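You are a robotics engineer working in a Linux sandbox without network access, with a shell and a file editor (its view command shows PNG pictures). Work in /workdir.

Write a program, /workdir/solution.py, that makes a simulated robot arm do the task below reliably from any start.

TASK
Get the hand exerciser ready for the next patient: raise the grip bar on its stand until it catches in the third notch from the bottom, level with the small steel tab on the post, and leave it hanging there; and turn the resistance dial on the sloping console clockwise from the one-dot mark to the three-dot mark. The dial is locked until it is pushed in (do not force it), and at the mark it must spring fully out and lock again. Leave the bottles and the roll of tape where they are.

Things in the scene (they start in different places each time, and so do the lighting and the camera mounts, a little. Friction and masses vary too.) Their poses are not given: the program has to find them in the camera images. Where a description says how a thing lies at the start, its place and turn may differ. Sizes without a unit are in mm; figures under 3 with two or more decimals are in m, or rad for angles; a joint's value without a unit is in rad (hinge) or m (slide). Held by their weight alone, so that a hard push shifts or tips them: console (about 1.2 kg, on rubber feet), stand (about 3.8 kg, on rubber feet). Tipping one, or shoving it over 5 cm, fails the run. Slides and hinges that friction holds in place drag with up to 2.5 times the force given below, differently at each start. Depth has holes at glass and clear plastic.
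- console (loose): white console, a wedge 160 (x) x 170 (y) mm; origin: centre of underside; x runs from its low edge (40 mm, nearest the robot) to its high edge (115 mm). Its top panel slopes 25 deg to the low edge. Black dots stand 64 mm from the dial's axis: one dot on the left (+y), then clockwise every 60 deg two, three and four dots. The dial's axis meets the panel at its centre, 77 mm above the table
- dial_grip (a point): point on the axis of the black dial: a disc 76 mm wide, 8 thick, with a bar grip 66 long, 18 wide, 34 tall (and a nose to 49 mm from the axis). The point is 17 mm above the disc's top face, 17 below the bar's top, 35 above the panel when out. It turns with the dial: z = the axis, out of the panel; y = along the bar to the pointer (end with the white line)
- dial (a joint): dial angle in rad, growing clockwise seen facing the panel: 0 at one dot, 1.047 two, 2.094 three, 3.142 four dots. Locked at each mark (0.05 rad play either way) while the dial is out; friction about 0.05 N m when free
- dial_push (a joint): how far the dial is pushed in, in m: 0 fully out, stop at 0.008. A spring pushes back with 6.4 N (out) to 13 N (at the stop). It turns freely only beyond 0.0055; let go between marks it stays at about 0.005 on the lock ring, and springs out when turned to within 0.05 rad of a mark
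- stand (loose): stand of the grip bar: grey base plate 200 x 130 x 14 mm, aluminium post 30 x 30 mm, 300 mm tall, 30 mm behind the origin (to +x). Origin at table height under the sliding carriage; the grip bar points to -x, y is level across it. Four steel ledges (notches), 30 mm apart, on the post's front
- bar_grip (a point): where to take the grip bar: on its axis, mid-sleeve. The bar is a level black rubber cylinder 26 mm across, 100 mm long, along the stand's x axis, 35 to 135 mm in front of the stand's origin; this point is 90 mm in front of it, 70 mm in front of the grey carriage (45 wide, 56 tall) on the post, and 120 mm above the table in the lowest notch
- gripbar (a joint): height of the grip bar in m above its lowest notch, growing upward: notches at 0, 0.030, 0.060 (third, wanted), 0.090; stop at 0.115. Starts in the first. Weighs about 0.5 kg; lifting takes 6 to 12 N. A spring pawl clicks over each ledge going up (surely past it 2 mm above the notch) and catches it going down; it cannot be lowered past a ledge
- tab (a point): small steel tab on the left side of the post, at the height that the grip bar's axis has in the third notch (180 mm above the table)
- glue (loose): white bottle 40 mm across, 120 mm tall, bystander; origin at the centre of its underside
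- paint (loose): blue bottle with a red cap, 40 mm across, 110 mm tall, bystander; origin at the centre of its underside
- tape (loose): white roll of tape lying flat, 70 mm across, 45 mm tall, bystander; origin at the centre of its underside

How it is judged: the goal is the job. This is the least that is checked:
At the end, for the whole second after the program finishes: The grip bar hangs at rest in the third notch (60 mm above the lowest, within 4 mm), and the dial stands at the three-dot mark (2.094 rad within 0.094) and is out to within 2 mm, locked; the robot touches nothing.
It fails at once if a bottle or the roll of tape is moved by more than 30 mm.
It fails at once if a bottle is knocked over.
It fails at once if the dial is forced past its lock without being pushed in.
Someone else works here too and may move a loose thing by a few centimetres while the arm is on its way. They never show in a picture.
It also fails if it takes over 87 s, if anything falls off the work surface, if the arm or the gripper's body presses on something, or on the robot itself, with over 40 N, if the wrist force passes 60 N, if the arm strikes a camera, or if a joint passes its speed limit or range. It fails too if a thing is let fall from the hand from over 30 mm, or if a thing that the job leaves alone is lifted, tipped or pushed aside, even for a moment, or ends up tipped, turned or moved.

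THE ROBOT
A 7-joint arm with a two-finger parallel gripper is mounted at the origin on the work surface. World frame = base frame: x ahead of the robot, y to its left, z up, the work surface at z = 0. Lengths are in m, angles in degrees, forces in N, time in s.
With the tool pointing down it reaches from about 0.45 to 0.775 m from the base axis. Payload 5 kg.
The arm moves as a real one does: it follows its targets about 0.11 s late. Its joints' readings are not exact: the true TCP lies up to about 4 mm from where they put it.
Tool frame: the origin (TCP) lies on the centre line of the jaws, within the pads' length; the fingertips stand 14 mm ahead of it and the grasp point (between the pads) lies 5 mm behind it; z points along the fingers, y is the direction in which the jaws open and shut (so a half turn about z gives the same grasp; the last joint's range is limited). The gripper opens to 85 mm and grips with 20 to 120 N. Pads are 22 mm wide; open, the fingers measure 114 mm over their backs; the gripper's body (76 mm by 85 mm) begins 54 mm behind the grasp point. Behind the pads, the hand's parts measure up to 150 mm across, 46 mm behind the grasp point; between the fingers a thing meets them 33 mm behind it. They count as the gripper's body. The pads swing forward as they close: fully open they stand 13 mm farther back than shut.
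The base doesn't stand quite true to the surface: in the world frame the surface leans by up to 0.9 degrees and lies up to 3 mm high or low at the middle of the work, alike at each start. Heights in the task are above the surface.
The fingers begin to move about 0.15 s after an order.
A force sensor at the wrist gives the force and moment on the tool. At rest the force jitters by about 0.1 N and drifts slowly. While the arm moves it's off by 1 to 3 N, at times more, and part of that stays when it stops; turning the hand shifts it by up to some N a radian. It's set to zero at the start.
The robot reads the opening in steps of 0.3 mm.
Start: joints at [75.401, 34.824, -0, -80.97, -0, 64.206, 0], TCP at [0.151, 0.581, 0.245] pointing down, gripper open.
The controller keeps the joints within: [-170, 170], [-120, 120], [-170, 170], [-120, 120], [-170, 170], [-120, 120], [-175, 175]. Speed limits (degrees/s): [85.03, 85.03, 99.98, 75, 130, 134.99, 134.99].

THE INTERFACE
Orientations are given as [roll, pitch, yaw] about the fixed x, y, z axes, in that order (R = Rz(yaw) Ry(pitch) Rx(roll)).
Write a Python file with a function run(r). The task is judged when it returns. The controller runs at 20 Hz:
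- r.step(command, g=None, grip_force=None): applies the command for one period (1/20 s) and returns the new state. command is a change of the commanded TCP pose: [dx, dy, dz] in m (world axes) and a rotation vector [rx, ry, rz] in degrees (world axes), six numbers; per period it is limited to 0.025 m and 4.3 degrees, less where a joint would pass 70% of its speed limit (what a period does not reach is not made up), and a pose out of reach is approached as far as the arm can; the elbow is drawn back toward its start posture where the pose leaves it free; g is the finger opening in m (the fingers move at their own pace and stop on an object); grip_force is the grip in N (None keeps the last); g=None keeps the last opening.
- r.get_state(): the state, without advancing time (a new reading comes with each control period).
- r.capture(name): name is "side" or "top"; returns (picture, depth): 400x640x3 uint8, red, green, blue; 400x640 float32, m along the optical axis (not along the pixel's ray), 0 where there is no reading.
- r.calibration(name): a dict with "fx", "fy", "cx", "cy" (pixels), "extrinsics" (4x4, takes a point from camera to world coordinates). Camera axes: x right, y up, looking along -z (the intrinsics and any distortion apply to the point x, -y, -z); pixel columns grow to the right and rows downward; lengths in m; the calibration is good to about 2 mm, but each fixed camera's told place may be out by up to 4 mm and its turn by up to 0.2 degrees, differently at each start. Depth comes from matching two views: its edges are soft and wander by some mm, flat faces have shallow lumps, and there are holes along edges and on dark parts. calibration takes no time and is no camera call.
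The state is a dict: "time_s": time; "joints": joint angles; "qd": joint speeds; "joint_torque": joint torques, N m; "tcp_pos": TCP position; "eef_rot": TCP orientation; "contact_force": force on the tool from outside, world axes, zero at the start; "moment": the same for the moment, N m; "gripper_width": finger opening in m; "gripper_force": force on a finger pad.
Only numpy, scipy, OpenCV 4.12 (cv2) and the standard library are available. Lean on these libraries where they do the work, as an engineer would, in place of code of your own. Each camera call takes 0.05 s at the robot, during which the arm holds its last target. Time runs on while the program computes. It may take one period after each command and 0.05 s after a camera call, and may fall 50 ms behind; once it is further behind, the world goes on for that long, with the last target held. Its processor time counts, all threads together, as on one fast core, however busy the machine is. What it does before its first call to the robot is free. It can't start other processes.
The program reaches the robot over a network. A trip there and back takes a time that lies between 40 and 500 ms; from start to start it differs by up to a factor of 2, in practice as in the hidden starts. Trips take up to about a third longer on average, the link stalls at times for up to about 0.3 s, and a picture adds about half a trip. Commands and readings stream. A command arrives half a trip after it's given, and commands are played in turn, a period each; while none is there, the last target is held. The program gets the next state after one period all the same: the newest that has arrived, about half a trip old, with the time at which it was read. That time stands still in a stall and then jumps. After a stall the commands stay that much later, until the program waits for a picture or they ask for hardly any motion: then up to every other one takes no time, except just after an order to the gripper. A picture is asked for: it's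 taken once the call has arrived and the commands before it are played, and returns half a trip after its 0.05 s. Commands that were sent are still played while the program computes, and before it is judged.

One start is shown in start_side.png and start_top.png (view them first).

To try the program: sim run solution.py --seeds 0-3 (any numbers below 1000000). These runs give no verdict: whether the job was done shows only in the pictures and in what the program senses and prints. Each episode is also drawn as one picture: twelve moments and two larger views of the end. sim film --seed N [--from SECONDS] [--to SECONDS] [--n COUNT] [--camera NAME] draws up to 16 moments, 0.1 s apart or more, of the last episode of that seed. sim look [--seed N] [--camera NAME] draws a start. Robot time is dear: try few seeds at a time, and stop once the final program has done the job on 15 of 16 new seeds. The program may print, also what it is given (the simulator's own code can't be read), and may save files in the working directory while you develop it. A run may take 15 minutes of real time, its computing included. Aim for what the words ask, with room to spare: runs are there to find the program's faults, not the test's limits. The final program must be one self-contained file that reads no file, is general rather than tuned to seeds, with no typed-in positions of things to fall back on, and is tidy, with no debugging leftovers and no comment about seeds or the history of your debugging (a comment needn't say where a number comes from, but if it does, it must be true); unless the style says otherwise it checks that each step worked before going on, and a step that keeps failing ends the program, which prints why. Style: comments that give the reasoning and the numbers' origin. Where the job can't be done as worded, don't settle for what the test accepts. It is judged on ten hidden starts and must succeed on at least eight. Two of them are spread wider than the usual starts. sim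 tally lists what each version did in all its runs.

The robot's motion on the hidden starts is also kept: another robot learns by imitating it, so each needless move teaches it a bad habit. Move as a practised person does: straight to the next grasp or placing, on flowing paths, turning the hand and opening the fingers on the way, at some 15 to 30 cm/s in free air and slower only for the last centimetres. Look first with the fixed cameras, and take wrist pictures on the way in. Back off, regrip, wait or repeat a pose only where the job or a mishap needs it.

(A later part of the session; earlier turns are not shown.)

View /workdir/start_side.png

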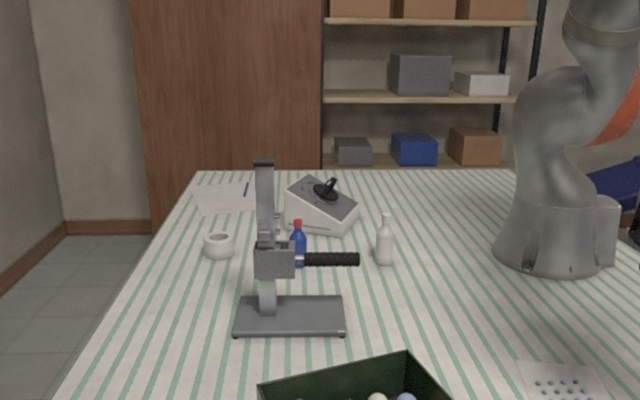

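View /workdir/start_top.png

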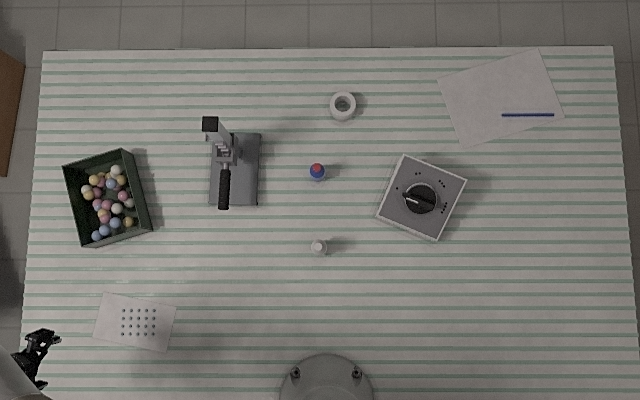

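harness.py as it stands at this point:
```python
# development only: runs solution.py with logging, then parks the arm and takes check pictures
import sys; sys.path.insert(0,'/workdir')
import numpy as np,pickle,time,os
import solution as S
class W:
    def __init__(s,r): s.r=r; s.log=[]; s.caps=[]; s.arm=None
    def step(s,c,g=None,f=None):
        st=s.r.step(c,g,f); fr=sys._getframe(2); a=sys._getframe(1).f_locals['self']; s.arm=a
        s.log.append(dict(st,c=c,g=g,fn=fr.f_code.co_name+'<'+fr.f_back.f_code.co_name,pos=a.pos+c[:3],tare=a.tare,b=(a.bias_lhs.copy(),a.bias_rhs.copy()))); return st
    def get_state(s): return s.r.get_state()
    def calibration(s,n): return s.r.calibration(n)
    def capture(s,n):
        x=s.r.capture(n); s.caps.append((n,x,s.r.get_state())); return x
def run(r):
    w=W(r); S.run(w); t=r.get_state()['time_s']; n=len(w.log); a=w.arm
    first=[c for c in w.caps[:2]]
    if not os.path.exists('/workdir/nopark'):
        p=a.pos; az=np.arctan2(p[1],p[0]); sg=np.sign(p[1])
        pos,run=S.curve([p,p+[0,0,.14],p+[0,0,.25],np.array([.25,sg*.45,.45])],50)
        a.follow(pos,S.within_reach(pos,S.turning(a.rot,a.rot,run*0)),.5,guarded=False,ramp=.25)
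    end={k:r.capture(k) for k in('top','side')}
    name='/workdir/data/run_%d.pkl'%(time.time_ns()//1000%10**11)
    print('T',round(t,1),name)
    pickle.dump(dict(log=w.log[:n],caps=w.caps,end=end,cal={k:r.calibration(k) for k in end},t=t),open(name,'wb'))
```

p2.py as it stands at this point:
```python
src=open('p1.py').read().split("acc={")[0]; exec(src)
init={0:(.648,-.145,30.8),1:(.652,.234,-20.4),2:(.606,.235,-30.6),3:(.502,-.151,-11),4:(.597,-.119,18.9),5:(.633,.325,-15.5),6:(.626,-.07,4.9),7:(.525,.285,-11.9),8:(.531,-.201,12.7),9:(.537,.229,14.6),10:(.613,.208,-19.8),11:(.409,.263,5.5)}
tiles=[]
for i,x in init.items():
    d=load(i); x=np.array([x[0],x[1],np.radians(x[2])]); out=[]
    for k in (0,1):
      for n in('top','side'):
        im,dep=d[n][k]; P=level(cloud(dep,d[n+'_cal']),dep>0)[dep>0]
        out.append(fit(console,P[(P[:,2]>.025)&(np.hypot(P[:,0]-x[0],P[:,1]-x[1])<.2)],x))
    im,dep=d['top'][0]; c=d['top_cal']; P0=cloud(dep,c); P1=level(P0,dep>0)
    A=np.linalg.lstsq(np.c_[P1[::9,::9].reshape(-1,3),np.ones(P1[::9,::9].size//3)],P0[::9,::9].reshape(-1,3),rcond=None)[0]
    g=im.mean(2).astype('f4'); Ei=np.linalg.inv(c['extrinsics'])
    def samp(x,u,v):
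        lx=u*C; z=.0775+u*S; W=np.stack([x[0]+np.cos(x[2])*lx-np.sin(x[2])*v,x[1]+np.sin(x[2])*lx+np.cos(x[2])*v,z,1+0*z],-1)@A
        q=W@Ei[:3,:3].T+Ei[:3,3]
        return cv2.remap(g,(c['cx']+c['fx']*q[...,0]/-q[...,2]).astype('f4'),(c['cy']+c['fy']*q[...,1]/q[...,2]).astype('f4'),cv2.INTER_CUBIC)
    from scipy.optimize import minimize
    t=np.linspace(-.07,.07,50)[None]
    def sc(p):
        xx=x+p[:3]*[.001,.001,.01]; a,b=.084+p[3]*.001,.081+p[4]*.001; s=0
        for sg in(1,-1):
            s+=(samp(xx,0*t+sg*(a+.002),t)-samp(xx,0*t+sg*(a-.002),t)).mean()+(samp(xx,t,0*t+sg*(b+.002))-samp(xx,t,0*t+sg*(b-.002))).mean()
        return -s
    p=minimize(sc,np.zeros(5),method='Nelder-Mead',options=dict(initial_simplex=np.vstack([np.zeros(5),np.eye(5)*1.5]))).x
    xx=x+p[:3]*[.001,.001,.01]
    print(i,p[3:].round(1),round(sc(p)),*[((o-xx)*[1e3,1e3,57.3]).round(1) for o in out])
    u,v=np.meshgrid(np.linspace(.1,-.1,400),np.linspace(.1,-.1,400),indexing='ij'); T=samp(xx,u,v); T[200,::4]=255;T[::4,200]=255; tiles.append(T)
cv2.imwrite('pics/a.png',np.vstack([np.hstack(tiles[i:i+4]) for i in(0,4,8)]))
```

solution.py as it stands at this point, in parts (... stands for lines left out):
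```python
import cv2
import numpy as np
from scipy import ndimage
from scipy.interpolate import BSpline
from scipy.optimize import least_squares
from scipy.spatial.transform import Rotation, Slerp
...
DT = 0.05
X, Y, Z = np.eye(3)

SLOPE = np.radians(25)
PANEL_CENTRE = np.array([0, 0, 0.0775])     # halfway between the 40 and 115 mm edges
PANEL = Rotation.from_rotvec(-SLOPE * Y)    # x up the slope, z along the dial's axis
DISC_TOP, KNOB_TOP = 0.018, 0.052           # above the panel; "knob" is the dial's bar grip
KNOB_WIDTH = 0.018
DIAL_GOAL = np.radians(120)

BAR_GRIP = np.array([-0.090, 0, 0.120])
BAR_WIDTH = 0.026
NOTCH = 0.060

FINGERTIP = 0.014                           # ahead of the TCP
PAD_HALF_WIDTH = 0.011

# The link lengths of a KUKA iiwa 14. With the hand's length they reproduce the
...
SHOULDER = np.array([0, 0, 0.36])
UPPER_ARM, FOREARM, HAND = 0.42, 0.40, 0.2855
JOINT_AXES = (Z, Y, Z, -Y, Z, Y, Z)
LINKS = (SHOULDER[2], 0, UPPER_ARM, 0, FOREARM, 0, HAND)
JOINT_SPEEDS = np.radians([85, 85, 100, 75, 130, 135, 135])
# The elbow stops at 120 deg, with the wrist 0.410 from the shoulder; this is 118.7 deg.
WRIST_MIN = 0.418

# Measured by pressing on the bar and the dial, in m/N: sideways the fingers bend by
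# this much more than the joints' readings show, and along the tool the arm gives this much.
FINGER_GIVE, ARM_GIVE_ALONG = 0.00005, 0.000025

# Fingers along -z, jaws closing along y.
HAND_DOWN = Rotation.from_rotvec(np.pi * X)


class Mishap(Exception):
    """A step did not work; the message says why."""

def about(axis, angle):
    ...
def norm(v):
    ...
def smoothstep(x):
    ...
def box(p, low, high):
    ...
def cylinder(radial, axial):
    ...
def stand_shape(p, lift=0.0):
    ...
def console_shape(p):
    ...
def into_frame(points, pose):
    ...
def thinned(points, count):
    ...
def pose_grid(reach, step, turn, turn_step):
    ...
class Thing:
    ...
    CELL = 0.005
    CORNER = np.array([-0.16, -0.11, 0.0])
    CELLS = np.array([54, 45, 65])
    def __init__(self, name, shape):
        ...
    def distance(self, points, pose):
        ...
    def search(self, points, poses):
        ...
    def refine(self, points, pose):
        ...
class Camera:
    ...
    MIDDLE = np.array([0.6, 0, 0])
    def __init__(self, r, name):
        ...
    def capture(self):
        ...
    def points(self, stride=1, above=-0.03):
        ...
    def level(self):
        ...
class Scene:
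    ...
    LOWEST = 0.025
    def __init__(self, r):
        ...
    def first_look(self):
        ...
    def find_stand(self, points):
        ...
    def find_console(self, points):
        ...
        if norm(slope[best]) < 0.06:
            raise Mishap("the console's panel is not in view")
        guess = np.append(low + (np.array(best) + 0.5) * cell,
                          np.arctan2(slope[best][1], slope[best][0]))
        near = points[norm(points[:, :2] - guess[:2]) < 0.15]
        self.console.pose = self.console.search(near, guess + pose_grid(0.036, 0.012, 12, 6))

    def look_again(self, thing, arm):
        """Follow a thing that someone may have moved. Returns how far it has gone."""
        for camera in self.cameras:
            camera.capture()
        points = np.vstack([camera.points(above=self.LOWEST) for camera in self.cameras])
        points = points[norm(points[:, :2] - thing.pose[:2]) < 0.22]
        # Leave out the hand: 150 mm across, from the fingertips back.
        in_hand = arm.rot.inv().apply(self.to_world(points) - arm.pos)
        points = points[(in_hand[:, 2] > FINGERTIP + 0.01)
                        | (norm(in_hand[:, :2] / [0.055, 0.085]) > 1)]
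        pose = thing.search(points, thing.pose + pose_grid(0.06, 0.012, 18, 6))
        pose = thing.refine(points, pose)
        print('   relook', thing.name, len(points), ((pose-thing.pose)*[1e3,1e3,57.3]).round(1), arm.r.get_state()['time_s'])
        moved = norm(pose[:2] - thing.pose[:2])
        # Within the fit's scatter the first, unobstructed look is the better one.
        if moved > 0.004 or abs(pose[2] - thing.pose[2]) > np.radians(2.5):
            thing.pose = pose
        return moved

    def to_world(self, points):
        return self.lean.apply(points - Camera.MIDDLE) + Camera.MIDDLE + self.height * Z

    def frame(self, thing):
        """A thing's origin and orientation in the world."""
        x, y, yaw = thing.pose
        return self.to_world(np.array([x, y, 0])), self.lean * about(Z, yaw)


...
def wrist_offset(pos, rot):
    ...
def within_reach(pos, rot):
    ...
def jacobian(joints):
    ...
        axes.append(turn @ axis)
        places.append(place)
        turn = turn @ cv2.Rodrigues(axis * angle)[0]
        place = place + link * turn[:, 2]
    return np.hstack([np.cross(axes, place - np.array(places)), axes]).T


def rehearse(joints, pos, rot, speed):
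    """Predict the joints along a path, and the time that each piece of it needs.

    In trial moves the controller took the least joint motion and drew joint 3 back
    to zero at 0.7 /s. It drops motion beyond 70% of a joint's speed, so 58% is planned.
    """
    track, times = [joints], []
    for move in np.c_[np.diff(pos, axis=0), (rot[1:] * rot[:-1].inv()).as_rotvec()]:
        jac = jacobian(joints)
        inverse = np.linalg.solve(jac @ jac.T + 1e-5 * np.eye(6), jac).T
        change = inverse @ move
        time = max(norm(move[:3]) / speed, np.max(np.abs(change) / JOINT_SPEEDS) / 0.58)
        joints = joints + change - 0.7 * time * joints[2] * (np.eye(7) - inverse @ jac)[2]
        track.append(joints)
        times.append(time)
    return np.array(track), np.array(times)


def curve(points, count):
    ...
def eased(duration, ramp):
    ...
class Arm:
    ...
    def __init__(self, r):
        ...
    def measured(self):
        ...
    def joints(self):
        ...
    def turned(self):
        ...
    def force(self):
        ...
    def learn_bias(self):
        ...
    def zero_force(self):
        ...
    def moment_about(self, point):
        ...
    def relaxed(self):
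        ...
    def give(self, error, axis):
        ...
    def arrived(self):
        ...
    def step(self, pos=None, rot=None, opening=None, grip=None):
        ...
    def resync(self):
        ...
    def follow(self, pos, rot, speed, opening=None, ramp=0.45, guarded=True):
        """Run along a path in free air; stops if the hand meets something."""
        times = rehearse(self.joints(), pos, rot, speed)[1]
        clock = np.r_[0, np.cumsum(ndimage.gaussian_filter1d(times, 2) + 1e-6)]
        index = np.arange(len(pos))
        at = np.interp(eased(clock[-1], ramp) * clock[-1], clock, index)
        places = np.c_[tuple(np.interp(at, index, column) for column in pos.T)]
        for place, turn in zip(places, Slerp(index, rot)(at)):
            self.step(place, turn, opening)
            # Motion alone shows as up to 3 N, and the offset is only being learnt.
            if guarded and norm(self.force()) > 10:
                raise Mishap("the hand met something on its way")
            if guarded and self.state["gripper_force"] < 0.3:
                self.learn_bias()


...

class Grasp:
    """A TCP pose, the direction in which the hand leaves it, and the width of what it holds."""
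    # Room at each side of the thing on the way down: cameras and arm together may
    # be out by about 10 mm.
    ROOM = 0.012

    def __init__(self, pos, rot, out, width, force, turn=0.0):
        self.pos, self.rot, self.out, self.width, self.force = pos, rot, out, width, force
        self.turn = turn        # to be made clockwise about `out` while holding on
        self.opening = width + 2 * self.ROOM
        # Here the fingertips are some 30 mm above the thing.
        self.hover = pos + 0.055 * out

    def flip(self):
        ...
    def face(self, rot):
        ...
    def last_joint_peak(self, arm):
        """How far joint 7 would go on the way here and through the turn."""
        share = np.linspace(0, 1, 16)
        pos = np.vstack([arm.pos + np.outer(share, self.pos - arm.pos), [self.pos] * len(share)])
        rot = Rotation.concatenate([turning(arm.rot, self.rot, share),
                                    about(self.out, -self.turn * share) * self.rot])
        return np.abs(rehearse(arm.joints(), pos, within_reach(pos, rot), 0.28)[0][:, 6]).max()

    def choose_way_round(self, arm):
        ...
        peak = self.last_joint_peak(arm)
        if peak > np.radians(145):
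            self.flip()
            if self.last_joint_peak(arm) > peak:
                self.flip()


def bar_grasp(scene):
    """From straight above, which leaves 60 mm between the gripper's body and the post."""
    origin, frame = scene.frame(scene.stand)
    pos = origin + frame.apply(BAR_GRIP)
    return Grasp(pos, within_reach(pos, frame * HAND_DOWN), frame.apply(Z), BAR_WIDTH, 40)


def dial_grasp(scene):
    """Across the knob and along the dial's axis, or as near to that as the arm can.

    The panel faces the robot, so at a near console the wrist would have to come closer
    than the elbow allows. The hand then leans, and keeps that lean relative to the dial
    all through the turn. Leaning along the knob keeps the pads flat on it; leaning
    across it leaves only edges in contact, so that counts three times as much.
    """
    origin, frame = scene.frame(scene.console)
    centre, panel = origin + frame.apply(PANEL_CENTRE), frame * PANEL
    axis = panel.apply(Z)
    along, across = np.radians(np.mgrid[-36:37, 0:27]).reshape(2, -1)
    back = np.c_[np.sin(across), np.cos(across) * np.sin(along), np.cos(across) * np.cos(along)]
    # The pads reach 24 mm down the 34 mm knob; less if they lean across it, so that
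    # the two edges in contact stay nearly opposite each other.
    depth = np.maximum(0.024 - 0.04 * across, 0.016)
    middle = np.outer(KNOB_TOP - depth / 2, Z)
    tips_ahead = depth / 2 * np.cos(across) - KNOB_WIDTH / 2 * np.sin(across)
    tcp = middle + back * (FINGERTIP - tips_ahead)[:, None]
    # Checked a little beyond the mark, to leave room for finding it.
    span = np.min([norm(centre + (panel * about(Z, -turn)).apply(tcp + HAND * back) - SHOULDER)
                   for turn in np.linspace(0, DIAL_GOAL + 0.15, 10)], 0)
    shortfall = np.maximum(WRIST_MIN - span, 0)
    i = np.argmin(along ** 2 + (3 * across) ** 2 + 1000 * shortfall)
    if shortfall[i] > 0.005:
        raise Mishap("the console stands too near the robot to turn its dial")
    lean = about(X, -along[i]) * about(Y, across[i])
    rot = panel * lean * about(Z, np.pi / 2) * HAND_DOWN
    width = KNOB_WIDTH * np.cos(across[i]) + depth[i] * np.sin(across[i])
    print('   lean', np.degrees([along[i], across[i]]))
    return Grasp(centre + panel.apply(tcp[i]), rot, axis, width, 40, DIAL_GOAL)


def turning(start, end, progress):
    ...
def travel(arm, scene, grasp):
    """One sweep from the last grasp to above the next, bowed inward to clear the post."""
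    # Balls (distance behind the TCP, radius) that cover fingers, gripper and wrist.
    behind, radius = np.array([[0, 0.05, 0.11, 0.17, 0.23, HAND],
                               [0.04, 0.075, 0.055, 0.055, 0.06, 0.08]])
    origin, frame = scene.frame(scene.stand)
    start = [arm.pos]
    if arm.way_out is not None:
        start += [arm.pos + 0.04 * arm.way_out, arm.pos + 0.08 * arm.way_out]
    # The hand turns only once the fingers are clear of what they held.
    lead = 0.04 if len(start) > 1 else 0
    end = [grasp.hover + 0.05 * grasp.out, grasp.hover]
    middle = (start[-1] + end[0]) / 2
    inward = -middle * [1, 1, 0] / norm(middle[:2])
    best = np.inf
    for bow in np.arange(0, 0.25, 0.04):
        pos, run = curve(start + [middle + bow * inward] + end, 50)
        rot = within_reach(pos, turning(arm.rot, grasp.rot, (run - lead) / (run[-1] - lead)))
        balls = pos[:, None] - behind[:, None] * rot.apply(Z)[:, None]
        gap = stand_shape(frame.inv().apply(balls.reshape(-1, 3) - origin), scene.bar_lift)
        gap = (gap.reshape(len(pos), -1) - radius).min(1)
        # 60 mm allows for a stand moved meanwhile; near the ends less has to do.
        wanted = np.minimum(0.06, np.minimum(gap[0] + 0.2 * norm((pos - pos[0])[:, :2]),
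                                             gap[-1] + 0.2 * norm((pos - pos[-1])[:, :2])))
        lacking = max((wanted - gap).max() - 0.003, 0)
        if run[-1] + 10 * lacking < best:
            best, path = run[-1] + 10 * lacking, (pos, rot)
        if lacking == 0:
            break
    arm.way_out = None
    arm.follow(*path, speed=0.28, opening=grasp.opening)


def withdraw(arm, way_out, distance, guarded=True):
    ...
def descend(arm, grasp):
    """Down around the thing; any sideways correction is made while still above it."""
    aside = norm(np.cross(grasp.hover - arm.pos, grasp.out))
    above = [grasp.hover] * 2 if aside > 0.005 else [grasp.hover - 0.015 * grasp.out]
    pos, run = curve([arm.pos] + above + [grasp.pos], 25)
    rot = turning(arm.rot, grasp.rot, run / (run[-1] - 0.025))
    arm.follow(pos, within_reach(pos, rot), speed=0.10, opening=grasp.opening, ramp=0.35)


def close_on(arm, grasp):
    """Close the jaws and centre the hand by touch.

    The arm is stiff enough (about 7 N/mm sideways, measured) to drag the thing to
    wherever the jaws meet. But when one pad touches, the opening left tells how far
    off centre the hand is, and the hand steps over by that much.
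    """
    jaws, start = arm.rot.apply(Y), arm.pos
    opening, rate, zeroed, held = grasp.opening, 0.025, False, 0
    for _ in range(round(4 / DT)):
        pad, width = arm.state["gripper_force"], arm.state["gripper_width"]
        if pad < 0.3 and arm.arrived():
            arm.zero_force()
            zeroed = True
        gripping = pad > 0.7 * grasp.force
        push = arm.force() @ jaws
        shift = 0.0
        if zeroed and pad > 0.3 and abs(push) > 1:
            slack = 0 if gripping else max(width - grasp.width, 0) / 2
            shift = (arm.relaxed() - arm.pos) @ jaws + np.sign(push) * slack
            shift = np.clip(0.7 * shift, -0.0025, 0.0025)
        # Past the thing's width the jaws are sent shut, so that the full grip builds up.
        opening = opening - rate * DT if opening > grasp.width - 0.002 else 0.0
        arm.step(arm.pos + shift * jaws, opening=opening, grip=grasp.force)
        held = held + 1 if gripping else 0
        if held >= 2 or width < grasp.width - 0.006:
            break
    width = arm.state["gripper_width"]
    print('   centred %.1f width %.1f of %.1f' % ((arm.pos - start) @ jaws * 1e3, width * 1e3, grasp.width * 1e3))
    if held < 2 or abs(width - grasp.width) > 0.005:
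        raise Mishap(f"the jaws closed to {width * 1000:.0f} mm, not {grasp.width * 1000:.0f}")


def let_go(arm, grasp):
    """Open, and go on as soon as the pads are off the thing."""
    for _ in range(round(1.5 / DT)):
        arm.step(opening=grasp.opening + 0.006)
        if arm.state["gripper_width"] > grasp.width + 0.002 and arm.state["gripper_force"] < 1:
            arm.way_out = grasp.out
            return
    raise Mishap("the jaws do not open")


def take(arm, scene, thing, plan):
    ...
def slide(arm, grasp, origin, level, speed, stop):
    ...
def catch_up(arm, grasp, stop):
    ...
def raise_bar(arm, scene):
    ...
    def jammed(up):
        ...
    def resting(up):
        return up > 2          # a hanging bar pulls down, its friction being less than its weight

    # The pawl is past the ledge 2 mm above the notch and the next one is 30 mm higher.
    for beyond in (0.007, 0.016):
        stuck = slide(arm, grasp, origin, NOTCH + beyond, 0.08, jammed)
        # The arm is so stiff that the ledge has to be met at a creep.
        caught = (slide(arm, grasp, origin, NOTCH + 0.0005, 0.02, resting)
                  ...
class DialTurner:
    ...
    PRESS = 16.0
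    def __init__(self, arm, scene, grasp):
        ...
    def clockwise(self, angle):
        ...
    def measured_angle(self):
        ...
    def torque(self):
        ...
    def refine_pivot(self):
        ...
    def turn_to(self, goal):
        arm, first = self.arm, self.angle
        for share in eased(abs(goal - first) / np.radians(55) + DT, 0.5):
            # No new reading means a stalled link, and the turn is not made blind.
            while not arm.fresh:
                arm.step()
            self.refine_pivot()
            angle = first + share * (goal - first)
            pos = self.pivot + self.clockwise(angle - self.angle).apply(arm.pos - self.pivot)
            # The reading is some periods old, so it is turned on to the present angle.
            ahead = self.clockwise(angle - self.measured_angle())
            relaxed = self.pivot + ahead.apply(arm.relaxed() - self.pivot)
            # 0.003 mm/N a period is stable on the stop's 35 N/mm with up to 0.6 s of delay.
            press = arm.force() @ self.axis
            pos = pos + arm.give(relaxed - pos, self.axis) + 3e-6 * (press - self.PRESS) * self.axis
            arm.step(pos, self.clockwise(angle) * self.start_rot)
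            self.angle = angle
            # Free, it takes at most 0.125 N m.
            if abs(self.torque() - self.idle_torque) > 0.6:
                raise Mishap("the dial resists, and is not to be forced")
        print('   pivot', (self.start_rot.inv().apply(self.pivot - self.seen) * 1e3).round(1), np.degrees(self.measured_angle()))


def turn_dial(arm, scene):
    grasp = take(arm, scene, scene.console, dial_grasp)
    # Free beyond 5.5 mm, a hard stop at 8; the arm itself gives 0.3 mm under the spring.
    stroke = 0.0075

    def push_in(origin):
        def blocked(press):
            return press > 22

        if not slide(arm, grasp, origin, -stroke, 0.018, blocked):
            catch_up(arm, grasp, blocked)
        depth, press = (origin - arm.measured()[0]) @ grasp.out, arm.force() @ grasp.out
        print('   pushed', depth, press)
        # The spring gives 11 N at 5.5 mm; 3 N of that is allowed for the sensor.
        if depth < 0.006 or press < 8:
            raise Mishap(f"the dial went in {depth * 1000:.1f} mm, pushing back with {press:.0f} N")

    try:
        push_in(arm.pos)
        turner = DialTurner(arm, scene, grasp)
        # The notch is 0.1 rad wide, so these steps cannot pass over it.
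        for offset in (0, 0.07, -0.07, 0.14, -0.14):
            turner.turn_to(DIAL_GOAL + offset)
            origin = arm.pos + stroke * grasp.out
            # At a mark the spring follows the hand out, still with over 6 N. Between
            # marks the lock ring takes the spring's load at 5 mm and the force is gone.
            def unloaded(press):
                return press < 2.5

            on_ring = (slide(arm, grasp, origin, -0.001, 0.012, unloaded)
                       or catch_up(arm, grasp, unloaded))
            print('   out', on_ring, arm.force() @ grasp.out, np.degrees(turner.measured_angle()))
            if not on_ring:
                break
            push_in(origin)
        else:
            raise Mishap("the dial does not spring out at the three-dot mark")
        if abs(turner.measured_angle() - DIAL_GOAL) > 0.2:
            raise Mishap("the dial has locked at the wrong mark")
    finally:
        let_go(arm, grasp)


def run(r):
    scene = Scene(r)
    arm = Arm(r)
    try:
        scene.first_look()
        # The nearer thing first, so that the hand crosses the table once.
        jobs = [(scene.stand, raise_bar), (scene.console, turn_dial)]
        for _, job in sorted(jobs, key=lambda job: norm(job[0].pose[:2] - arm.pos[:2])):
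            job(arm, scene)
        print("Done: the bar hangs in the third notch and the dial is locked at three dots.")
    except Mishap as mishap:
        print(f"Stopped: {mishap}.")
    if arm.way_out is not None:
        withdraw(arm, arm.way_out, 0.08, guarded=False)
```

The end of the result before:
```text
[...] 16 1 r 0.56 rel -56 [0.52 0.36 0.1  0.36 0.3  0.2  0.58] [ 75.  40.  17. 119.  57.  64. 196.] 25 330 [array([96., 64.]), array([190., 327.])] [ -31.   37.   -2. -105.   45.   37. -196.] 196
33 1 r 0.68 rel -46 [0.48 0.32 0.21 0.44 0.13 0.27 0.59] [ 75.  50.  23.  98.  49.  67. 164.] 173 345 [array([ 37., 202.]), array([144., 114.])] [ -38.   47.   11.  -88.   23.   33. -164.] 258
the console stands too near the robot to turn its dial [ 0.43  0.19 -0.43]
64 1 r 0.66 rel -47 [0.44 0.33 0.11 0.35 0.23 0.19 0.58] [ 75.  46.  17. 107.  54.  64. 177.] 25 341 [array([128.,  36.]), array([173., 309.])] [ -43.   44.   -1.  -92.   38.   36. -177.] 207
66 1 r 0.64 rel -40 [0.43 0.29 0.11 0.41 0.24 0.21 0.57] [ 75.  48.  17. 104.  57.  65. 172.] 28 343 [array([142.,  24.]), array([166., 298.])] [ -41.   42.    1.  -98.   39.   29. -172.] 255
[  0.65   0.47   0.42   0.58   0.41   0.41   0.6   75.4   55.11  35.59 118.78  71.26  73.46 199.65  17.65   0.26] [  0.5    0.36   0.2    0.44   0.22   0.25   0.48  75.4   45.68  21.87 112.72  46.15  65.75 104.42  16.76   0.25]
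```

```bash
cd /workdir; python3 - <<'E'
s=open('solution.py').read()
def rep(a,b):
    global s
    assert s.count(a)==1,a
    s=s.replace(a,b)
rep("def rehearse(joints, pos, rot, speed):","def rehearse(joints, pos, rot, speed, least_time=0.0):")
rep("        time = max(norm(move[:3]) / speed, np.max(np.abs(change) / JOINT_SPEEDS) / 0.58)","        time = max(norm(move[:3]) / speed, np.max(np.abs(change) / JOINT_SPEEDS) / 0.58, least_time)")
a=s.index("        return np.abs(rehearse("); b=s.index("def bar_grasp")
s=s[:a]+'''        # Rehearsed slowly: joint 7 goes farthest once the elbow has swung back.
        track = rehearse(arm.joints(), pos, within_reach(pos, rot), TRAVEL_SPEED, 0.4)[0]
        return np.abs(track[:, 6]).max()

    def choose_way_round(self, arm):
        """Keep joint 7 well inside its range; between equals, turn the hand less."""
        costs = []
        for _ in range(2):
            costs.append(self.last_joint_peak(arm) + 0.2 * (self.rot * arm.rot.inv()).magnitude())
            self.flip()
        if costs[1] < costs[0]:
            self.flip()


'''+s[b:]
rep("speed=0.28","speed=TRAVEL_SPEED")
rep("# Fingers along -z","TRAVEL_SPEED = 0.28\n\n# Fingers along -z")
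rep("np.clip(0.7 * shift, -0.0025, 0.0025)","np.clip(shift, -0.004, 0.004)")
rep("arm.step(opening=grasp.opening + 0.006)","arm.step(opening=grasp.opening)")
rep('''        for place, turn in zip(places, Slerp(index, rot)(at)):
            self.step(place, turn, opening)
''','''        for place, turn in zip(places, Slerp(index, rot)(at)):
            # The jaws keep their opening until they are clear of what they last held.
            self.step(place, turn, opening if norm(place - pos[0]) > 0.04 else None)
''')
rep("speed=0.10, opening=grasp.opening, ramp=0.35)","speed=0.11, ramp=0.35)")
rep('''    pos, run = curve([arm.pos] + above''','''    arm.step(opening=grasp.opening)
    pos, run = curve([arm.pos] + above''') if 0 else None
open('solution.py','w').write(s)
E
OMP_NUM_THREADS=1 python3 mock.py | tail -n +4
cat > chk.py <<'E'
# independent end-state measurement from the parked-arm pictures
import sys,pickle,numpy as np,cv2,glob
import solution as S
from scipy.optimize import minimize
from scipy import ndimage
np.set_printoptions(suppress=True,linewidth=200,precision=1)
class R:
    def __init__(s,d,p): s.d,s.p=d,p
    def capture(s,n): return s.p[n]
    def calibration(s,n): return s.d['cal'][n]
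def panel(sc,im,c,x):
    cam=sc.cameras[0]; g=im.mean(2).astype('f4'); E=c['extrinsics']
    def samp(x,u,v,w=0):
        L=S.PANEL.apply(np.stack([u,v,w+0*u],-1).reshape(-1,3))+S.PANEL_CENTRE; W=S.about(S.Z,x[2]).apply(L)+[x[0],x[1],0]
        q=(((W-cam.origin)@cam.turn)@E[:3,:3]).reshape(*u.shape,3)
        return cv2.remap(g,(c['cx']+c['fx']*q[...,0]/-q[...,2]).astype('f4'),(c['cy']+c['fy']*q[...,1]/q[...,2]).astype('f4'),cv2.INTER_CUBIC)
    t=np.linspace(-.07,.07,50)[None]
    def f(p):
        xx=x+p*[.001,.001,.01]; a,b=.084,.0802; s=0
        for sg in(1,-1): s+=(samp(xx,0*t+sg*(a+.002),t)-samp(xx,0*t+sg*(a-.002),t)).mean()+(samp(xx,t,0*t+sg*(b+.002))-samp(xx,t,0*t+sg*(b-.002))).mean()
        return -s
    p=minimize(f,np.zeros(3),method='Nelder-Mead',options=dict(initial_simplex=np.vstack([np.zeros(3),np.eye(3)*1.5]))).x
    x=x+p*[.001,.001,.01]
    u,v=np.meshgrid(np.linspace(.09,-.09,240),np.linspace(.09,-.09,240),indexing='ij')
    A=np.radians(np.arange(100,140,.25))[:,None]; rr=np.linspace(.004,.030,20)[None]
    def line(o): return samp(x,rr*np.sin(A)+o*np.cos(A),rr*np.cos(A)-o*np.sin(A),.052).mean(1)
    sc_=np.array([line(o)-.5*(line(o+.004)+line(o-.004)) for o in np.linspace(-.002,.002,9)]).max(0)
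    return x,np.degrees(A[sc_.argmax(),0]),samp(x,u,v)
tiles=[]
for fn in sys.argv[1:]:
    d=pickle.load(open(fn,'rb')); first={n:x for n,x,_ in d['caps'][:2]}
    sc=S.Scene(R(d,first)); sc.first_look(); p0=[c.points(above=.025) for c in sc.cameras]
    x0,_,_=panel(sc,first['top'][0],d['cal']['top'],sc.console.pose)
    for c in sc.cameras: c.depth=d['end'][c.name][1]
    pts=[c.points(above=.025) for c in sc.cameras]; P=np.vstack(pts)
    T=S.Thing('s',lambda p:S.stand_shape(p,.06)); near=lambda x:P[S.norm(P[:,:2]-x[:2])<.22]
    xs=T.refine(P,T.search(near(sc.stand.pose),sc.stand.pose+S.pose_grid(.06,.012,18,6)))
    L=S.into_frame(pts[0],xs); b=L[(abs(L[:,0]+.09)<.04)&(abs(L[:,1])<.005)]
    xc=sc.console.refine(P,sc.console.search(near(sc.console.pose),sc.console.pose+S.pose_grid(.06,.012,18,6)))
    x1,ang,tile=panel(sc,d['end']['top'][0],d['cal']['top'],xc)
    # bystanders: blobs in the first top view away from stand and console
    Q=p0[0]; k=(S.stand_shape(S.into_frame(Q,sc.stand.pose))>.035)&(S.console_shape(S.into_frame(Q,sc.console.pose))>.012)&(abs(Q[:,1])<.2)&(Q[:,2]>.038); Q=Q[k]; mv=[]
    while len(Q)>30:
        c=Q[Q[:,2].argmax()]; m=S.norm(Q[:,:2]-c[:2])<(.03 if c[2]>.08 else .08); 
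        if m.sum()>60:
            c=Q[m].mean(0); rad=.028 if c[2]>.06 else .04
            f=lambda X:X[(S.norm(X[:,:2]-c[:2])<rad)&(X[:,2]>.038)].mean(0)
            mv.append(round(1e3*float(S.norm((f(pts[0])-f(p0[0]))[:2])),1))
        Q=Q[~m]
    F=np.array([s['contact_force'] for s in d['log']]); J=np.array([s['joints'] for s in d['log']])
    print(fn[-9:-4],'T %.1f bar %.1f dial %.1f'%(d['t'],np.median(b[:,2])*1e3-132.5,ang),'dstand',(xs-sc.stand.pose)*[1e3,1e3,57.3],'dcons',(x1-x0)*[1e3,1e3,57.3],'yawerr %.1f'%np.degrees(sc.console.pose[2]-x0[2]),'by',mv,'r %.2f'%S.norm(x0[:2]),'q4 %.1f q7 %.0f'%(abs(J[:,3]).max(),abs(J[:,6]).max()))
    tiles.append(tile)
while len(tiles)%6: tiles.append(tiles[0]*0)
cv2.imwrite('pics/dials.png',np.clip(np.vstack([np.hstack(tiles[i:i+6]) for i in range(0,len(tiles),6)]),0,255).astype('u1'))
E
cat > go.sh <<'E'
sim run ${2:-harness.py} --seeds $1 > out.txt; grep -v "drawn\|resync \[.....*\] 0.0[0-9]$\|lean \[0. 0.\]" out.txt | sed 's/(forces smoothed.*limit)//'; python3 chk.py $(grep -o '/workdir/data/run_[0-9]*.pkl' out.txt)
E
sh go.sh 2-11
```

```text
the console stands too near the robot to turn its dial [ 0.43  0.19 -0.43]
the console stands too near the robot to turn its dial [ 0.43  0.22 -0.39]
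98 1 r 0.54 rel -25 [0.49 0.33 0.24 0.37 0.33 0.24 0.57] [ 75.  38.  20. 119.  71.  64. 165.] 162 339
the console stands too near the robot to turn its dial [ 0.43  0.19 -0.43]
147 1 r 0.57 rel -30 [0.53 0.34 0.2  0.49 0.29 0.21 0.57] [ 75.  47.  16. 119.  64.  64. 166.] 159 345
168 1 r 0.55 rel -29 [0.51 0.3  0.19 0.47 0.23 0.28 0.59] [ 75.  42.  16. 119.  65.  64. 163.] 164 341
[  0.65   0.51   0.47   0.61   0.41   0.41   0.62  75.4   57.34  33.6  118.79  70.51  74.58 166.35  17.8    0.26] [  0.51   0.37   0.2    0.43   0.22   0.25   0.48  75.4   44.86  21.65 113.27  44.75  65.29  93.74  16.59   0.25]
seed 2: ran (21.77 s, 0.12 s of it while the program computed)
  peaks : {'wrist_N': 18.28, 'joint_speed': 0.62}
  printed:
       relook console 11552 [-0.1  0.5 -0.1] 3.05
       centred 1.3 width 17.2 of 18.0
       pushed 0.006904610253860087 11.316726654235332
       pivot [-4.5  0.1 -0. ] 118.87114352628323
       out False 6.3799069519279445 119.99809513230923
       relook stand 2989 [-0.6  0.1  0.4] 12.85
       centred 4.7 width 24.7 of 26.0
       bar False True 0.06007951881896129
    Done: the bar hangs in the third notch and the dial is locked at three dots.
    T 18.7 /workdir/data/run_20040590525.pkl
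seed 3: ran (21.42 s, 0.07 s of it while the program computed)
  peaks : {'wrist_N': 18.67, 'joint_speed': 0.57}
  printed:
       relook stand 5483 [-0.5 -0.6  0.4] 2.775
       resync [ 0.03 -0.07  0.03] 0.77
       centred 3.8 width 24.7 of 26.0
       bar False True 0.06005635973710732
       lean [16.  6.]
       relook console 4766 [-0.5 -0.6  0.9] 10.1417
       resync [-0.05  0.07 -0.04] 0.57
       lean [16.  6.]
       centred -0.5 width 17.8 of 20.0
       pushed 0.007070473257498094 11.196189785122849
       pivot [-3.5 -0.2  1. ] 113.69038410373159
       out False 6.08444799031195 119.99735916281499
    Done: the bar hangs in the third notch and the dial is locked at three dots.
    T 18.4 /workdir/data/run_20040080375.pkl
seed 4: ran (21.39 s, 0.07 s of it while the program computed)
  peaks : {'wrist_N': 15.68, 'joint_speed': 0.6}
  printed:
       relook console 16303 [-0.2 -0.   1.2] 2.9333
       centred 4.9 width 17.2 of 18.0
       pushed 0.006855631396646427 11.000193203755284
       pivot [-1.5  0.1 -0. ] 118.87472210349485
       out False 6.589579435647517 120.00175026243845
       relook stand 4074 [ 1.1 -0.3  0.6] 12.8083
       centred 0.9 width 24.7 of 26.0
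       bar False True 0.06014528595454839
    Done: the bar hangs in the third notch and the dial is locked at three dots.
    T 18.4 /workdir/data/run_20038498656.pkl
seed 5: ran (21.93 s, 0.07 s of it while the program computed)
  peaks : {'wrist_N': 18.75, 'joint_speed': 0.58}
  printed:
       relook stand 10426 [ 0.1 -0.4  0.4] 2.4583
       centred 1.5 width 24.7 of 26.0
       bar False True 0.060285544278871506
       relook console 7952 [0.9 0.7 0.1] 10.7083
       centred 1.3 width 17.2 of 18.0
       pushed 0.006864200946254575 10.98525329527851
       pivot [-1.9 -0.1  0. ] 117.12571466598834
       out False 6.3955598329707986 120.0009901383533
    Done: the bar hangs in the third notch and the dial is locked at three dots.
    T 18.8 /workdir/data/run_20039762395.pkl
seed 6: ran (21.14 s, 0.06 s of it while the program computed)
  peaks : {'wrist_N': 16.78, 'joint_speed': 0.61}
  printed:
       relook console 14484 [ 0.2  0.4 -0.4] 2.8583
       centred 5.7 width 17.2 of 18.0
       pushed 0.006982188011460522 11.086948825384011
       pivot [-5.   0.1  0. ] 119.09931273074073
       out False 6.444556258486633 119.99334570060641
       relook stand 3922 [ 0.2  0.  -0.7] 12.475
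       resync [-0.06 -0.02 -0.02] 0.0
       centred 2.5 width 24.7 of 26.0
       bar False True 0.06012025542251215
    Done: the bar hangs in the third notch and the dial is locked at three dots.
    T 18.1 /workdir/data/run_20067887477.pkl
seed 7: ran (21.92 s, 0.07 s of it while the program computed)
  peaks : {'wrist_N': 18.22, 'joint_speed': 0.62}
  printed:
       relook stand 12230 [ 0.6 -0.6  0.5] 2.625
       centred 2.4 width 24.7 of 26.0
       bar False True 0.06016395526134363
       relook console 6336 [-0.1  0.4  0.5] 9.8833
       centred 1.0 width 17.2 of 18.0
       pushed 0.006946211471125193 11.165588363121012
       pivot [-3.1  0.  -0. ] 113.32816158406807
       out False 6.641314517170688 119.98893652324118
    Done: the bar hangs in the third notch and the dial is locked at three dots.
    T 18.6 /workdir/data/run_20070528307.pkl
seed 8: ran (21.54 s, 0.07 s of it while the program computed)
  peaks : {'wrist_N': 17.33, 'joint_speed': 0.57}
  printed:
       relook console 9633 [-1.  -0.3 -0.4] 3.0833
       centred 2.7 width 17.2 of 18.0
       pushed 0.0070020139509946976 10.878156633572528
       pivot [-0.2 -0.   0. ] 118.99121967012118
       out False 6.361693403462365 120.00260096250375
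       relook stand 2531 [-1.   0.2  1.4] 12.9167
       centred -1.2 width 24.7 of 26.0
       bar False True 0.06027763397512909
    Done: the bar hangs in the third notch and the dial is locked at three dots.
    T 18.6 /workdir/data/run_20069370459.pkl
seed 9: ran (21.19 s, 0.05 s of it while the program computed)
  peaks : {'wrist_N': 16.09, 'joint_speed': 0.65}
  printed:
       relook stand 4173 [-1.6 -0.9 -1.4] 3.0583
       centred -0.6 width 25.0 of 26.0
       bar False True 0.06000820434771367
       relook console 4910 [ 0.4  0.2 -1.3] 10.0833
       resync [ 0.04 -0.05 -0.04] 8.46
       centred 0.9 width 17.5 of 18.0
       pushed 0.006793834748446529 10.769412831599148
       pivot [ 0.7 -0.1 -0. ] 118.1295676382395
       out False 6.331264857121998 120.00207668933103
    Done: the bar hangs in the third notch and the dial is locked at three dots.
    T 18.2 /workdir/data/run_20071974751.pkl
seed 10: ran (22.49 s, 0.07 s of it while the program computed)
  peaks : {'wrist_N': 15.7, 'joint_speed': 0.61}
  printed:
       relook console 10408 [-0.  -0.6  0.1] 3.2917
       centred 4.6 width 17.2 of 18.0
       pushed 0.0070348686609053536 11.36643867025111
       pivot [-7.4  0.1  0. ] 118.1251547094872
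       out False 6.601784400136604 119.99798693264424
       relook stand 3067 [-0.4  0.1  1.2] 13.9
       centred 5.5 width 24.7 of 26.0
       bar False True 0.06005387023781694
    Done: the bar hangs in the third notch and the dial is locked at three dots.
    T 19.6 /workdir/data/run_20105080682.pkl
seed 11: ran (21.54 s, 0.07 s of it while the program computed)
  peaks : {'wrist_N': 18.13, 'joint_speed': 0.54}
  printed:
       lean [23.  0.]
       relook console 11216 [0.6 0.3 0.5] 2.6
       lean [23.  0.]
       centred 1.2 width 17.2 of 18.0
       pushed 0.00689906073667724 11.420500240859203
       pivot [-0.8 -0.1  0.4] 117.94498394030076
       out False 6.650448991274572 119.9847973595639
       relook stand 4177 [-0.1 -0.2 -0.1] 12.425
       centred -1.2 width 24.7 of 26.0
       bar False True 0.06029147095927879
    Done: the bar hangs in the third notch and the dial is locked at three dots.
    T 18.3 /workdir/data/run_20104588326.pkl
10 run
90525 T 18.7 bar 59.9 dial 118.7 dstand [-0.2 -0.2  0.1] dcons [-0.6  0.4 -0. ] yawerr -0.3 by [1.8, 1.9, 4.4] r 0.65 q4 105.7 q7 96
80375 T 18.4 bar 60.3 dial 118.2 dstand [-0.4 -0.8  0.5] dcons [ 0.4 -0.2 -0.1] yawerr -0.7 by [4.1, 2.2, 1.8] r 0.52 q4 118.7 q7 56
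98656 T 18.4 bar 59.7 dial 120.0 dstand [-0.4  0.1  0.6] dcons [-1.4  0.5  0.2] yawerr -0.6 by [2.7, 1.2, 1.8] r 0.71 q4 99.2 q7 82
62395 T 18.8 bar 59.7 dial 119.8 dstand [0.9 0.  0. ] dcons [-0.2 -0.1  0.1] yawerr 0.3 by [0.5, 1.7, 2.6, 2.3] r 0.61 q4 118.6 q7 145
87477 T 18.1 bar 59.7 dial 119.0 dstand [ 0.3 -0.3 -0.7] dcons [-0.1  0.   0. ] yawerr -0.2 by [1.0, 1.2, 1.0] r 0.60 q4 116.1 q7 80
28307 T 18.6 bar 59.3 dial 119.0 dstand [-0.   0.1  0. ] dcons [ 0.2 -0.1  0. ] yawerr 0.6 by [1.3, 2.0, 1.9] r 0.63 q4 111.8 q7 107
70459 T 18.6 bar 59.5 dial 120.0 dstand [0.2 0.2 1. ] dcons [-0.6  0.1  0. ] yawerr 0.4 by [1.8, 0.2, 4.8] r 0.58 q4 117.8 q7 68
74751 T 18.2 bar 60.6 dial 118.7 dstand [-0.7 -0.9 -1. ] dcons [1.  0.1 0.1] yawerr 0.5 by [0.9, 1.3, 0.3] r 0.57 q4 114.5 q7 124
80682 T 19.6 bar 59.0 dial 119.8 dstand [-0.5  0.7  0.9] dcons [-0.9  0.4  0. ] yawerr -0.1 by [2.4, 1.6, 1.3] r 0.64 q4 111.9 q7 76
88326 T 18.3 bar 58.6 dial 118.7 dstand [ 1.2 -0.6  1. ] dcons [-0.7 -0.1 -0.1] yawerr -0.6 by [1.7, 0.7, 1.3] r 0.49 q4 118.1 q7 32
```

```bash
cd /workdir; python3 - <<'E'
import re
s=open('solution.py').read()
def rep(a,b):
    global s
    assert s.count(a)==1,a
    s=s.replace(a,b)
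def span(a,b,new):
    global s
    i=s.index(a); j=s.index(b,i); s=s[:i]+new+s[j:]
s=re.sub(r"\n *print\('   .*","",s)
s='''"""Set up the hand exerciser: grip bar to the third notch, dial to the three-dot mark.

The stand and the console are found by fitting their known shapes to the depth pictures
of both fixed cameras, and each is sought again from just above it in case it was moved.
That is good to some mm. The rest is done by feel: the hand centres itself as the jaws
close, gives way sideways while it holds on, and confirms the ledge and the dial's lock
by the wrist force.
"""
'''+s
rep('''so 58% is planned.
''','''so 58% is planned,
    and beyond 4.3 deg of the hand's turn a period (86 deg/s), so 78 deg/s is planned.
''')
rep("        time = max(norm(move[:3]) / speed, np.max(np.abs(change) / JOINT_SPEEDS) / 0.58, least_time)",
"""        time = max(norm(move[:3]) / speed, norm(move[3:]) / np.radians(78),
                   np.max(np.abs(change) / JOINT_SPEEDS) / 0.58, least_time)""")
span("    def look_again","    def to_world",'''    def look_again(self, thing, arm):
        """Follow a thing that someone may have moved, until two looks agree."""
        for _ in range(4):
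            for camera in self.cameras:
                camera.capture()
            points = np.vstack([camera.points(above=self.LOWEST) for camera in self.cameras])
            points = points[norm(points[:, :2] - thing.pose[:2]) < 0.22]
            # Leave out the hand: 150 mm across the jaws, from the fingertips back.
            in_hand = arm.rot.inv().apply(self.to_world(points) - arm.pos)
            points = points[(in_hand[:, 2] > FINGERTIP + 0.01)
                            | (norm(in_hand[:, :2] / [0.055, 0.085]) > 1)]
            pose = thing.search(points, thing.pose + pose_grid(0.072, 0.012, 18, 6))
            pose = thing.refine(points, pose)
            # Fits with the arm in the way scatter by up to about 4 mm and 1.5 deg;
            # within that, the earlier pose stands.
            change = pose - thing.pose
            if norm(change[:2]) < 0.005 and abs(change[2]) < np.radians(2.5):
                return
            print(f"The {thing.name} has moved by {norm(change[:2]) * 1000:.0f} mm.")
            thing.pose = pose
        raise Mishap(f"the {thing.name} does not stay in one place")

''')
rep("np.mgrid[-36:37, 0:27]","np.mgrid[-40:41, 0:27]")
rep('''            # Motion alone shows as up to 3 N, and the offset is only being learnt.
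            if guarded and norm(self.force()) > 10:''','''            # Motion alone can show as over 3 N, and the offset is still being learnt.
            if guarded and norm(self.force()) > 14:''')
rep("opening, rate, zeroed, held = grasp.opening, 0.025, False, 0","opening, held = grasp.opening, 0")
rep("            zeroed = True\n","")
rep("if zeroed and pad > 0.3 and abs(push) > 1:","if pad > 0.3 and abs(push) > 1.5:")
rep('''        # Past the thing's width the jaws are sent shut, so that the full grip builds up.
        opening = opening - rate * DT if''','''        # At 25 mm/s a pad goes on 2.5 mm in the 0.2 s that the hand takes to respond.
        # Past the thing's width the jaws are sent shut, so that the full grip builds up.
        opening = opening - 0.025 * DT if''')
rep("jaws, start = arm.rot.apply(Y), arm.pos","jaws = arm.rot.apply(Y)")
rep("NOTCH + 0.0005, 0.02, resting)","NOTCH, 0.02, resting)")
rep("        # The arm is so stiff that the ledge has to be met at a creep.\n","        # The ledge is met as the move eases out; the stiff arm seeks further only at a creep.\n")
span("            # No new reading means","            self.refine_pivot()","")
rep("            self.refine_pivot()\n","            if arm.fresh:\n                self.refine_pivot()\n")
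rep('''            pos = pos + arm.give(relaxed - pos, self.axis) + 3e-6 * (press - self.PRESS) * self.axis
''','''            pos = pos + arm.give(relaxed - pos, self.axis)
            pos = pos + 3e-6 * arm.fresh * (press - self.PRESS) * self.axis
''')
rep("width, force, turn=0.0):\n        self.pos, self.rot, self.out, self.width, self.force = pos, rot, out, width, force","width, turn=0.0):\n        self.pos, self.rot, self.out, self.width = pos, rot, out, width")
rep("BAR_WIDTH, 40)","BAR_WIDTH)"); rep("width, 40, DIAL_GOAL","width, DIAL_GOAL")
s=s.replace("grasp.force","GRIP_FORCE")
rep("TRAVEL_SPEED = 0.28\n","TRAVEL_SPEED = 0.28\n# Two pads at this force carry the 13 N of either job with a friction of only 0.2.\nGRIP_FORCE = 40\n")
span("def turn_dial","def run(r)",'''def push_in(arm, grasp, origin):
    """Unlock the dial, and make sure of it before anything is turned."""
    def blocked(press):
        return press > 22       # the spring gives 13 N at most

    if not slide(arm, grasp, origin, -DIAL_STROKE, 0.018, blocked):
        catch_up(arm, grasp, blocked)
    depth, press = (origin - arm.measured()[0]) @ grasp.out, arm.force() @ grasp.out
    # The spring gives 11 N at 5.5 mm; 3 N of that is allowed for the sensor.
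    if depth < 0.006 or press < 8:
        raise Mishap(f"the dial went in {depth * 1000:.1f} mm, pushing back with {press:.0f} N")


def springs_out(arm, grasp, origin):
    """Ease off. At a mark the spring follows the hand to within 1 mm of fully out, still with
    over 6 N; between marks the lock ring takes its load at 5 mm and the force is gone."""
    def unloaded(press):
        return press < 2.5

    return not (slide(arm, grasp, origin, -0.001, 0.012, unloaded) or catch_up(arm, grasp, unloaded))


def turn_dial(arm, scene):
    grasp = take(arm, scene, scene.console, dial_grasp)
    try:
        push_in(arm, grasp, arm.pos)
        turner = DialTurner(arm, scene, grasp)
        # The lock's slot is 0.1 rad wide, so steps of 0.07 cannot pass over it.
        for offset in (0, 0.07, -0.07, 0.14, -0.14):
            turner.turn_to(DIAL_GOAL + offset)
            origin = arm.pos + DIAL_STROKE * grasp.out
            if springs_out(arm, grasp, origin):
                break
            print("The dial rests on its lock ring; feeling for the mark.")
            push_in(arm, grasp, origin)
        else:
            raise Mishap("the dial does not spring out at the three-dot mark")
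        # Marks are 1.05 rad apart, so the hand's own turn tells which one this is.
        if abs(turner.measured_angle() - DIAL_GOAL) > 0.3:
            raise Mishap("the dial has locked at the wrong mark")
    finally:
        let_go(arm, grasp)


''')
rep("DIAL_GOAL = np.radians(120)\n","DIAL_GOAL = np.radians(120)\n# The dial is free beyond 5.5 mm and has a hard stop at 8; the arm gives 0.3 under the spring.\nDIAL_STROKE = 0.0075\n")
open('solution.py','w').write(s)
E
cat > relook.py <<'E'
import sys,pickle,glob,numpy as np,solution as S,time
from scipy.spatial.transform import Rotation as Ro
S.print=lambda *a:None
np.set_printoptions(suppress=True,precision=1,linewidth=200); rng=np.random.default_rng(0)
class R:
    def capture(s,n): return s.p[n]
    def calibration(s,n): return s.d['cal'][n]
class A: pass
for fn in sorted(glob.glob('data/run_*')):
    r=R(); r.d=d=pickle.load(open(fn,'rb')); r.p={n:x for n,x,_ in d['caps'][:2]}; sc=S.Scene(r); sc.first_look(); out=[]
    for k in (2,4):
        r.p={n:x for n,x,_ in d['caps'][k:k+2]}; st=d['caps'][k+1][2]; a=A(); a.pos=st['tcp_pos']; a.rot=Ro.from_euler('xyz',st['eef_rot'],degrees=True)
        th=min((sc.stand,sc.console),key=lambda t:S.norm(t.pose[:2]-a.pos[:2])); p0=th.pose.copy(); E=[]; t=time.process_time()
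        for i in range(12):
            an=rng.uniform(0,6.3); m=rng.uniform(.02,.07); th.pose=p0+[m*np.cos(an),m*np.sin(an),rng.uniform(-.3,.3)]
            sc.look_again(th,a); E.append((th.pose-p0)*[1e3,1e3,57.3])
        th.pose=p0; out+=[th.name,abs(np.array(E)).max(0),'%.3f'%((time.process_time()-t)/24)]
    L=d['log']; R0=Ro.from_euler('xyz',L[0]['eef_rot'],degrees=True).as_matrix()
    F=[S.norm(s['contact_force']-s['tare']-(Ro.from_euler('xyz',s['eef_rot'],degrees=True).as_matrix()-R0)@np.linalg.solve(*s['b'])) for s in L if s['fn'].startswith('follow')]
    print(*out,'free-air F %.1f'%max(F))
E
OMP_NUM_THREADS=1 python3 relook.py
cat > t_lean.py <<'E'
import sys; sys.path.insert(0,'/workdir')
import harness as H, solution as S, numpy as np
g0=S.dial_grasp
def g(sc):
    S.WRIST_MIN=.452
    try: x=g0(sc)
    finally: S.WRIST_MIN=.418
    v=(sc.frame(sc.console)[1]*S.PANEL).inv().apply(-x.rot.apply(S.Z)); print('lean across/along',np.degrees(np.arcsin(v[:2])).round()); return x
S.dial_grasp=g
run=H.run
E
cat > t_ring.py <<'E'
import sys; sys.path.insert(0,'/workdir')
import harness as H, solution as S, numpy as np
S.DIAL_GOAL=np.radians(124.5)
f0=S.Scene.first_look
def f(s):
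    f0(s); s.stand.pose=s.stand.pose+[.035,-.02,.12]; s.console.pose=s.console.pose+[.03,.03,-.15]
S.Scene.first_look=f
run=H.run
E
sh go.sh 3 t_lean.py; sh go.sh 9 t_ring.py
```

```text
console [0.7 0.5 0.7] 0.058 stand [ 4.8  5.3 10. ] 0.064 free-air F 4.4
stand [0.5 1.1 0.2] 0.055 console [0.8 0.2 0.4] 0.054 free-air F 4.2
console [0.5 0.1 1.3] 0.055 stand [1.6 4.1 9.6] 0.053 free-air F 4.7
stand [0.3 0.4 0.5] 0.049 console [0.9 0.9 0.2] 0.053 free-air F 3.8
stand [0.5 0.8 0.4] 0.046 console [0.7 1.  1.2] 0.055 free-air F 3.4
console [0.1 0.5 0.2] 0.052 stand [0.8 0.2 0.6] 0.063 free-air F 4.9
console [0.3 0.4 0.4] 0.061 stand [ 1.5  3.8 10.4] 0.053 free-air F 8.5
console [1.  0.5 0.4] 0.060 stand [1.8 0.2 2.2] 0.060 free-air F 5.0
stand [0.7 0.6 0.5] 0.062 console [0.5 0.9 0.5] 0.059 free-air F 6.1
stand [1.7 1.  1.4] 0.052 console [0.8 0.4 1.3] 0.049 free-air F 3.8
console [0.8 0.5 0.6] 0.062 stand [1.3 4.8 9.9] 0.053 free-air F 3.9
console [0.5 1.  0.4] 0.062 stand [0.5 0.3 1.4] 0.058 free-air F 6.0
seed 3: ran (21.32 s, 0.08 s of it while the program computed)
  peaks : {'wrist_N': 18.2, 'joint_speed': 0.59}
  printed:
    lean across/along [ 5. 37.]
    lean across/along [ 5. 37.]
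    Done: the bar hangs in the third notch and the dial is locked at three dots.
    T 18.2 /workdir/data/run_20268689986.pkl
1 run
89986 T 18.2 bar 59.8 dial 119.5 dstand [-0.3 -0.5  0.3] dcons [ 0.5 -0.2 -0.1] yawerr -0.7 by [0.9, 2.1, 5.1] r 0.52 q4 116.9 q7 56
seed 9: ran (26.01 s, 0.07 s of it while the program computed)
  peaks : {'wrist_N': 37.43, 'joint_speed': 0.59}
  printed:
    The stand has moved by 41 mm.
    The console has moved by 42 mm.
    The dial rests on its lock ring; feeling for the mark.
    The dial rests on its lock ring; feeling for the mark.
    Done: the bar hangs in the third notch and the dial is locked at three dots.
    T 23.1 /workdir/data/run_20315728354.pkl
1 run
28354 T 23.1 bar 61.4 dial 121.2 dstand [-0.6 -1.  -1.2] dcons [0.3 0.5 0. ] yawerr 0.5 by [1.2, 1.4, 1.1] r 0.57 q4 117.7 q7 146
```

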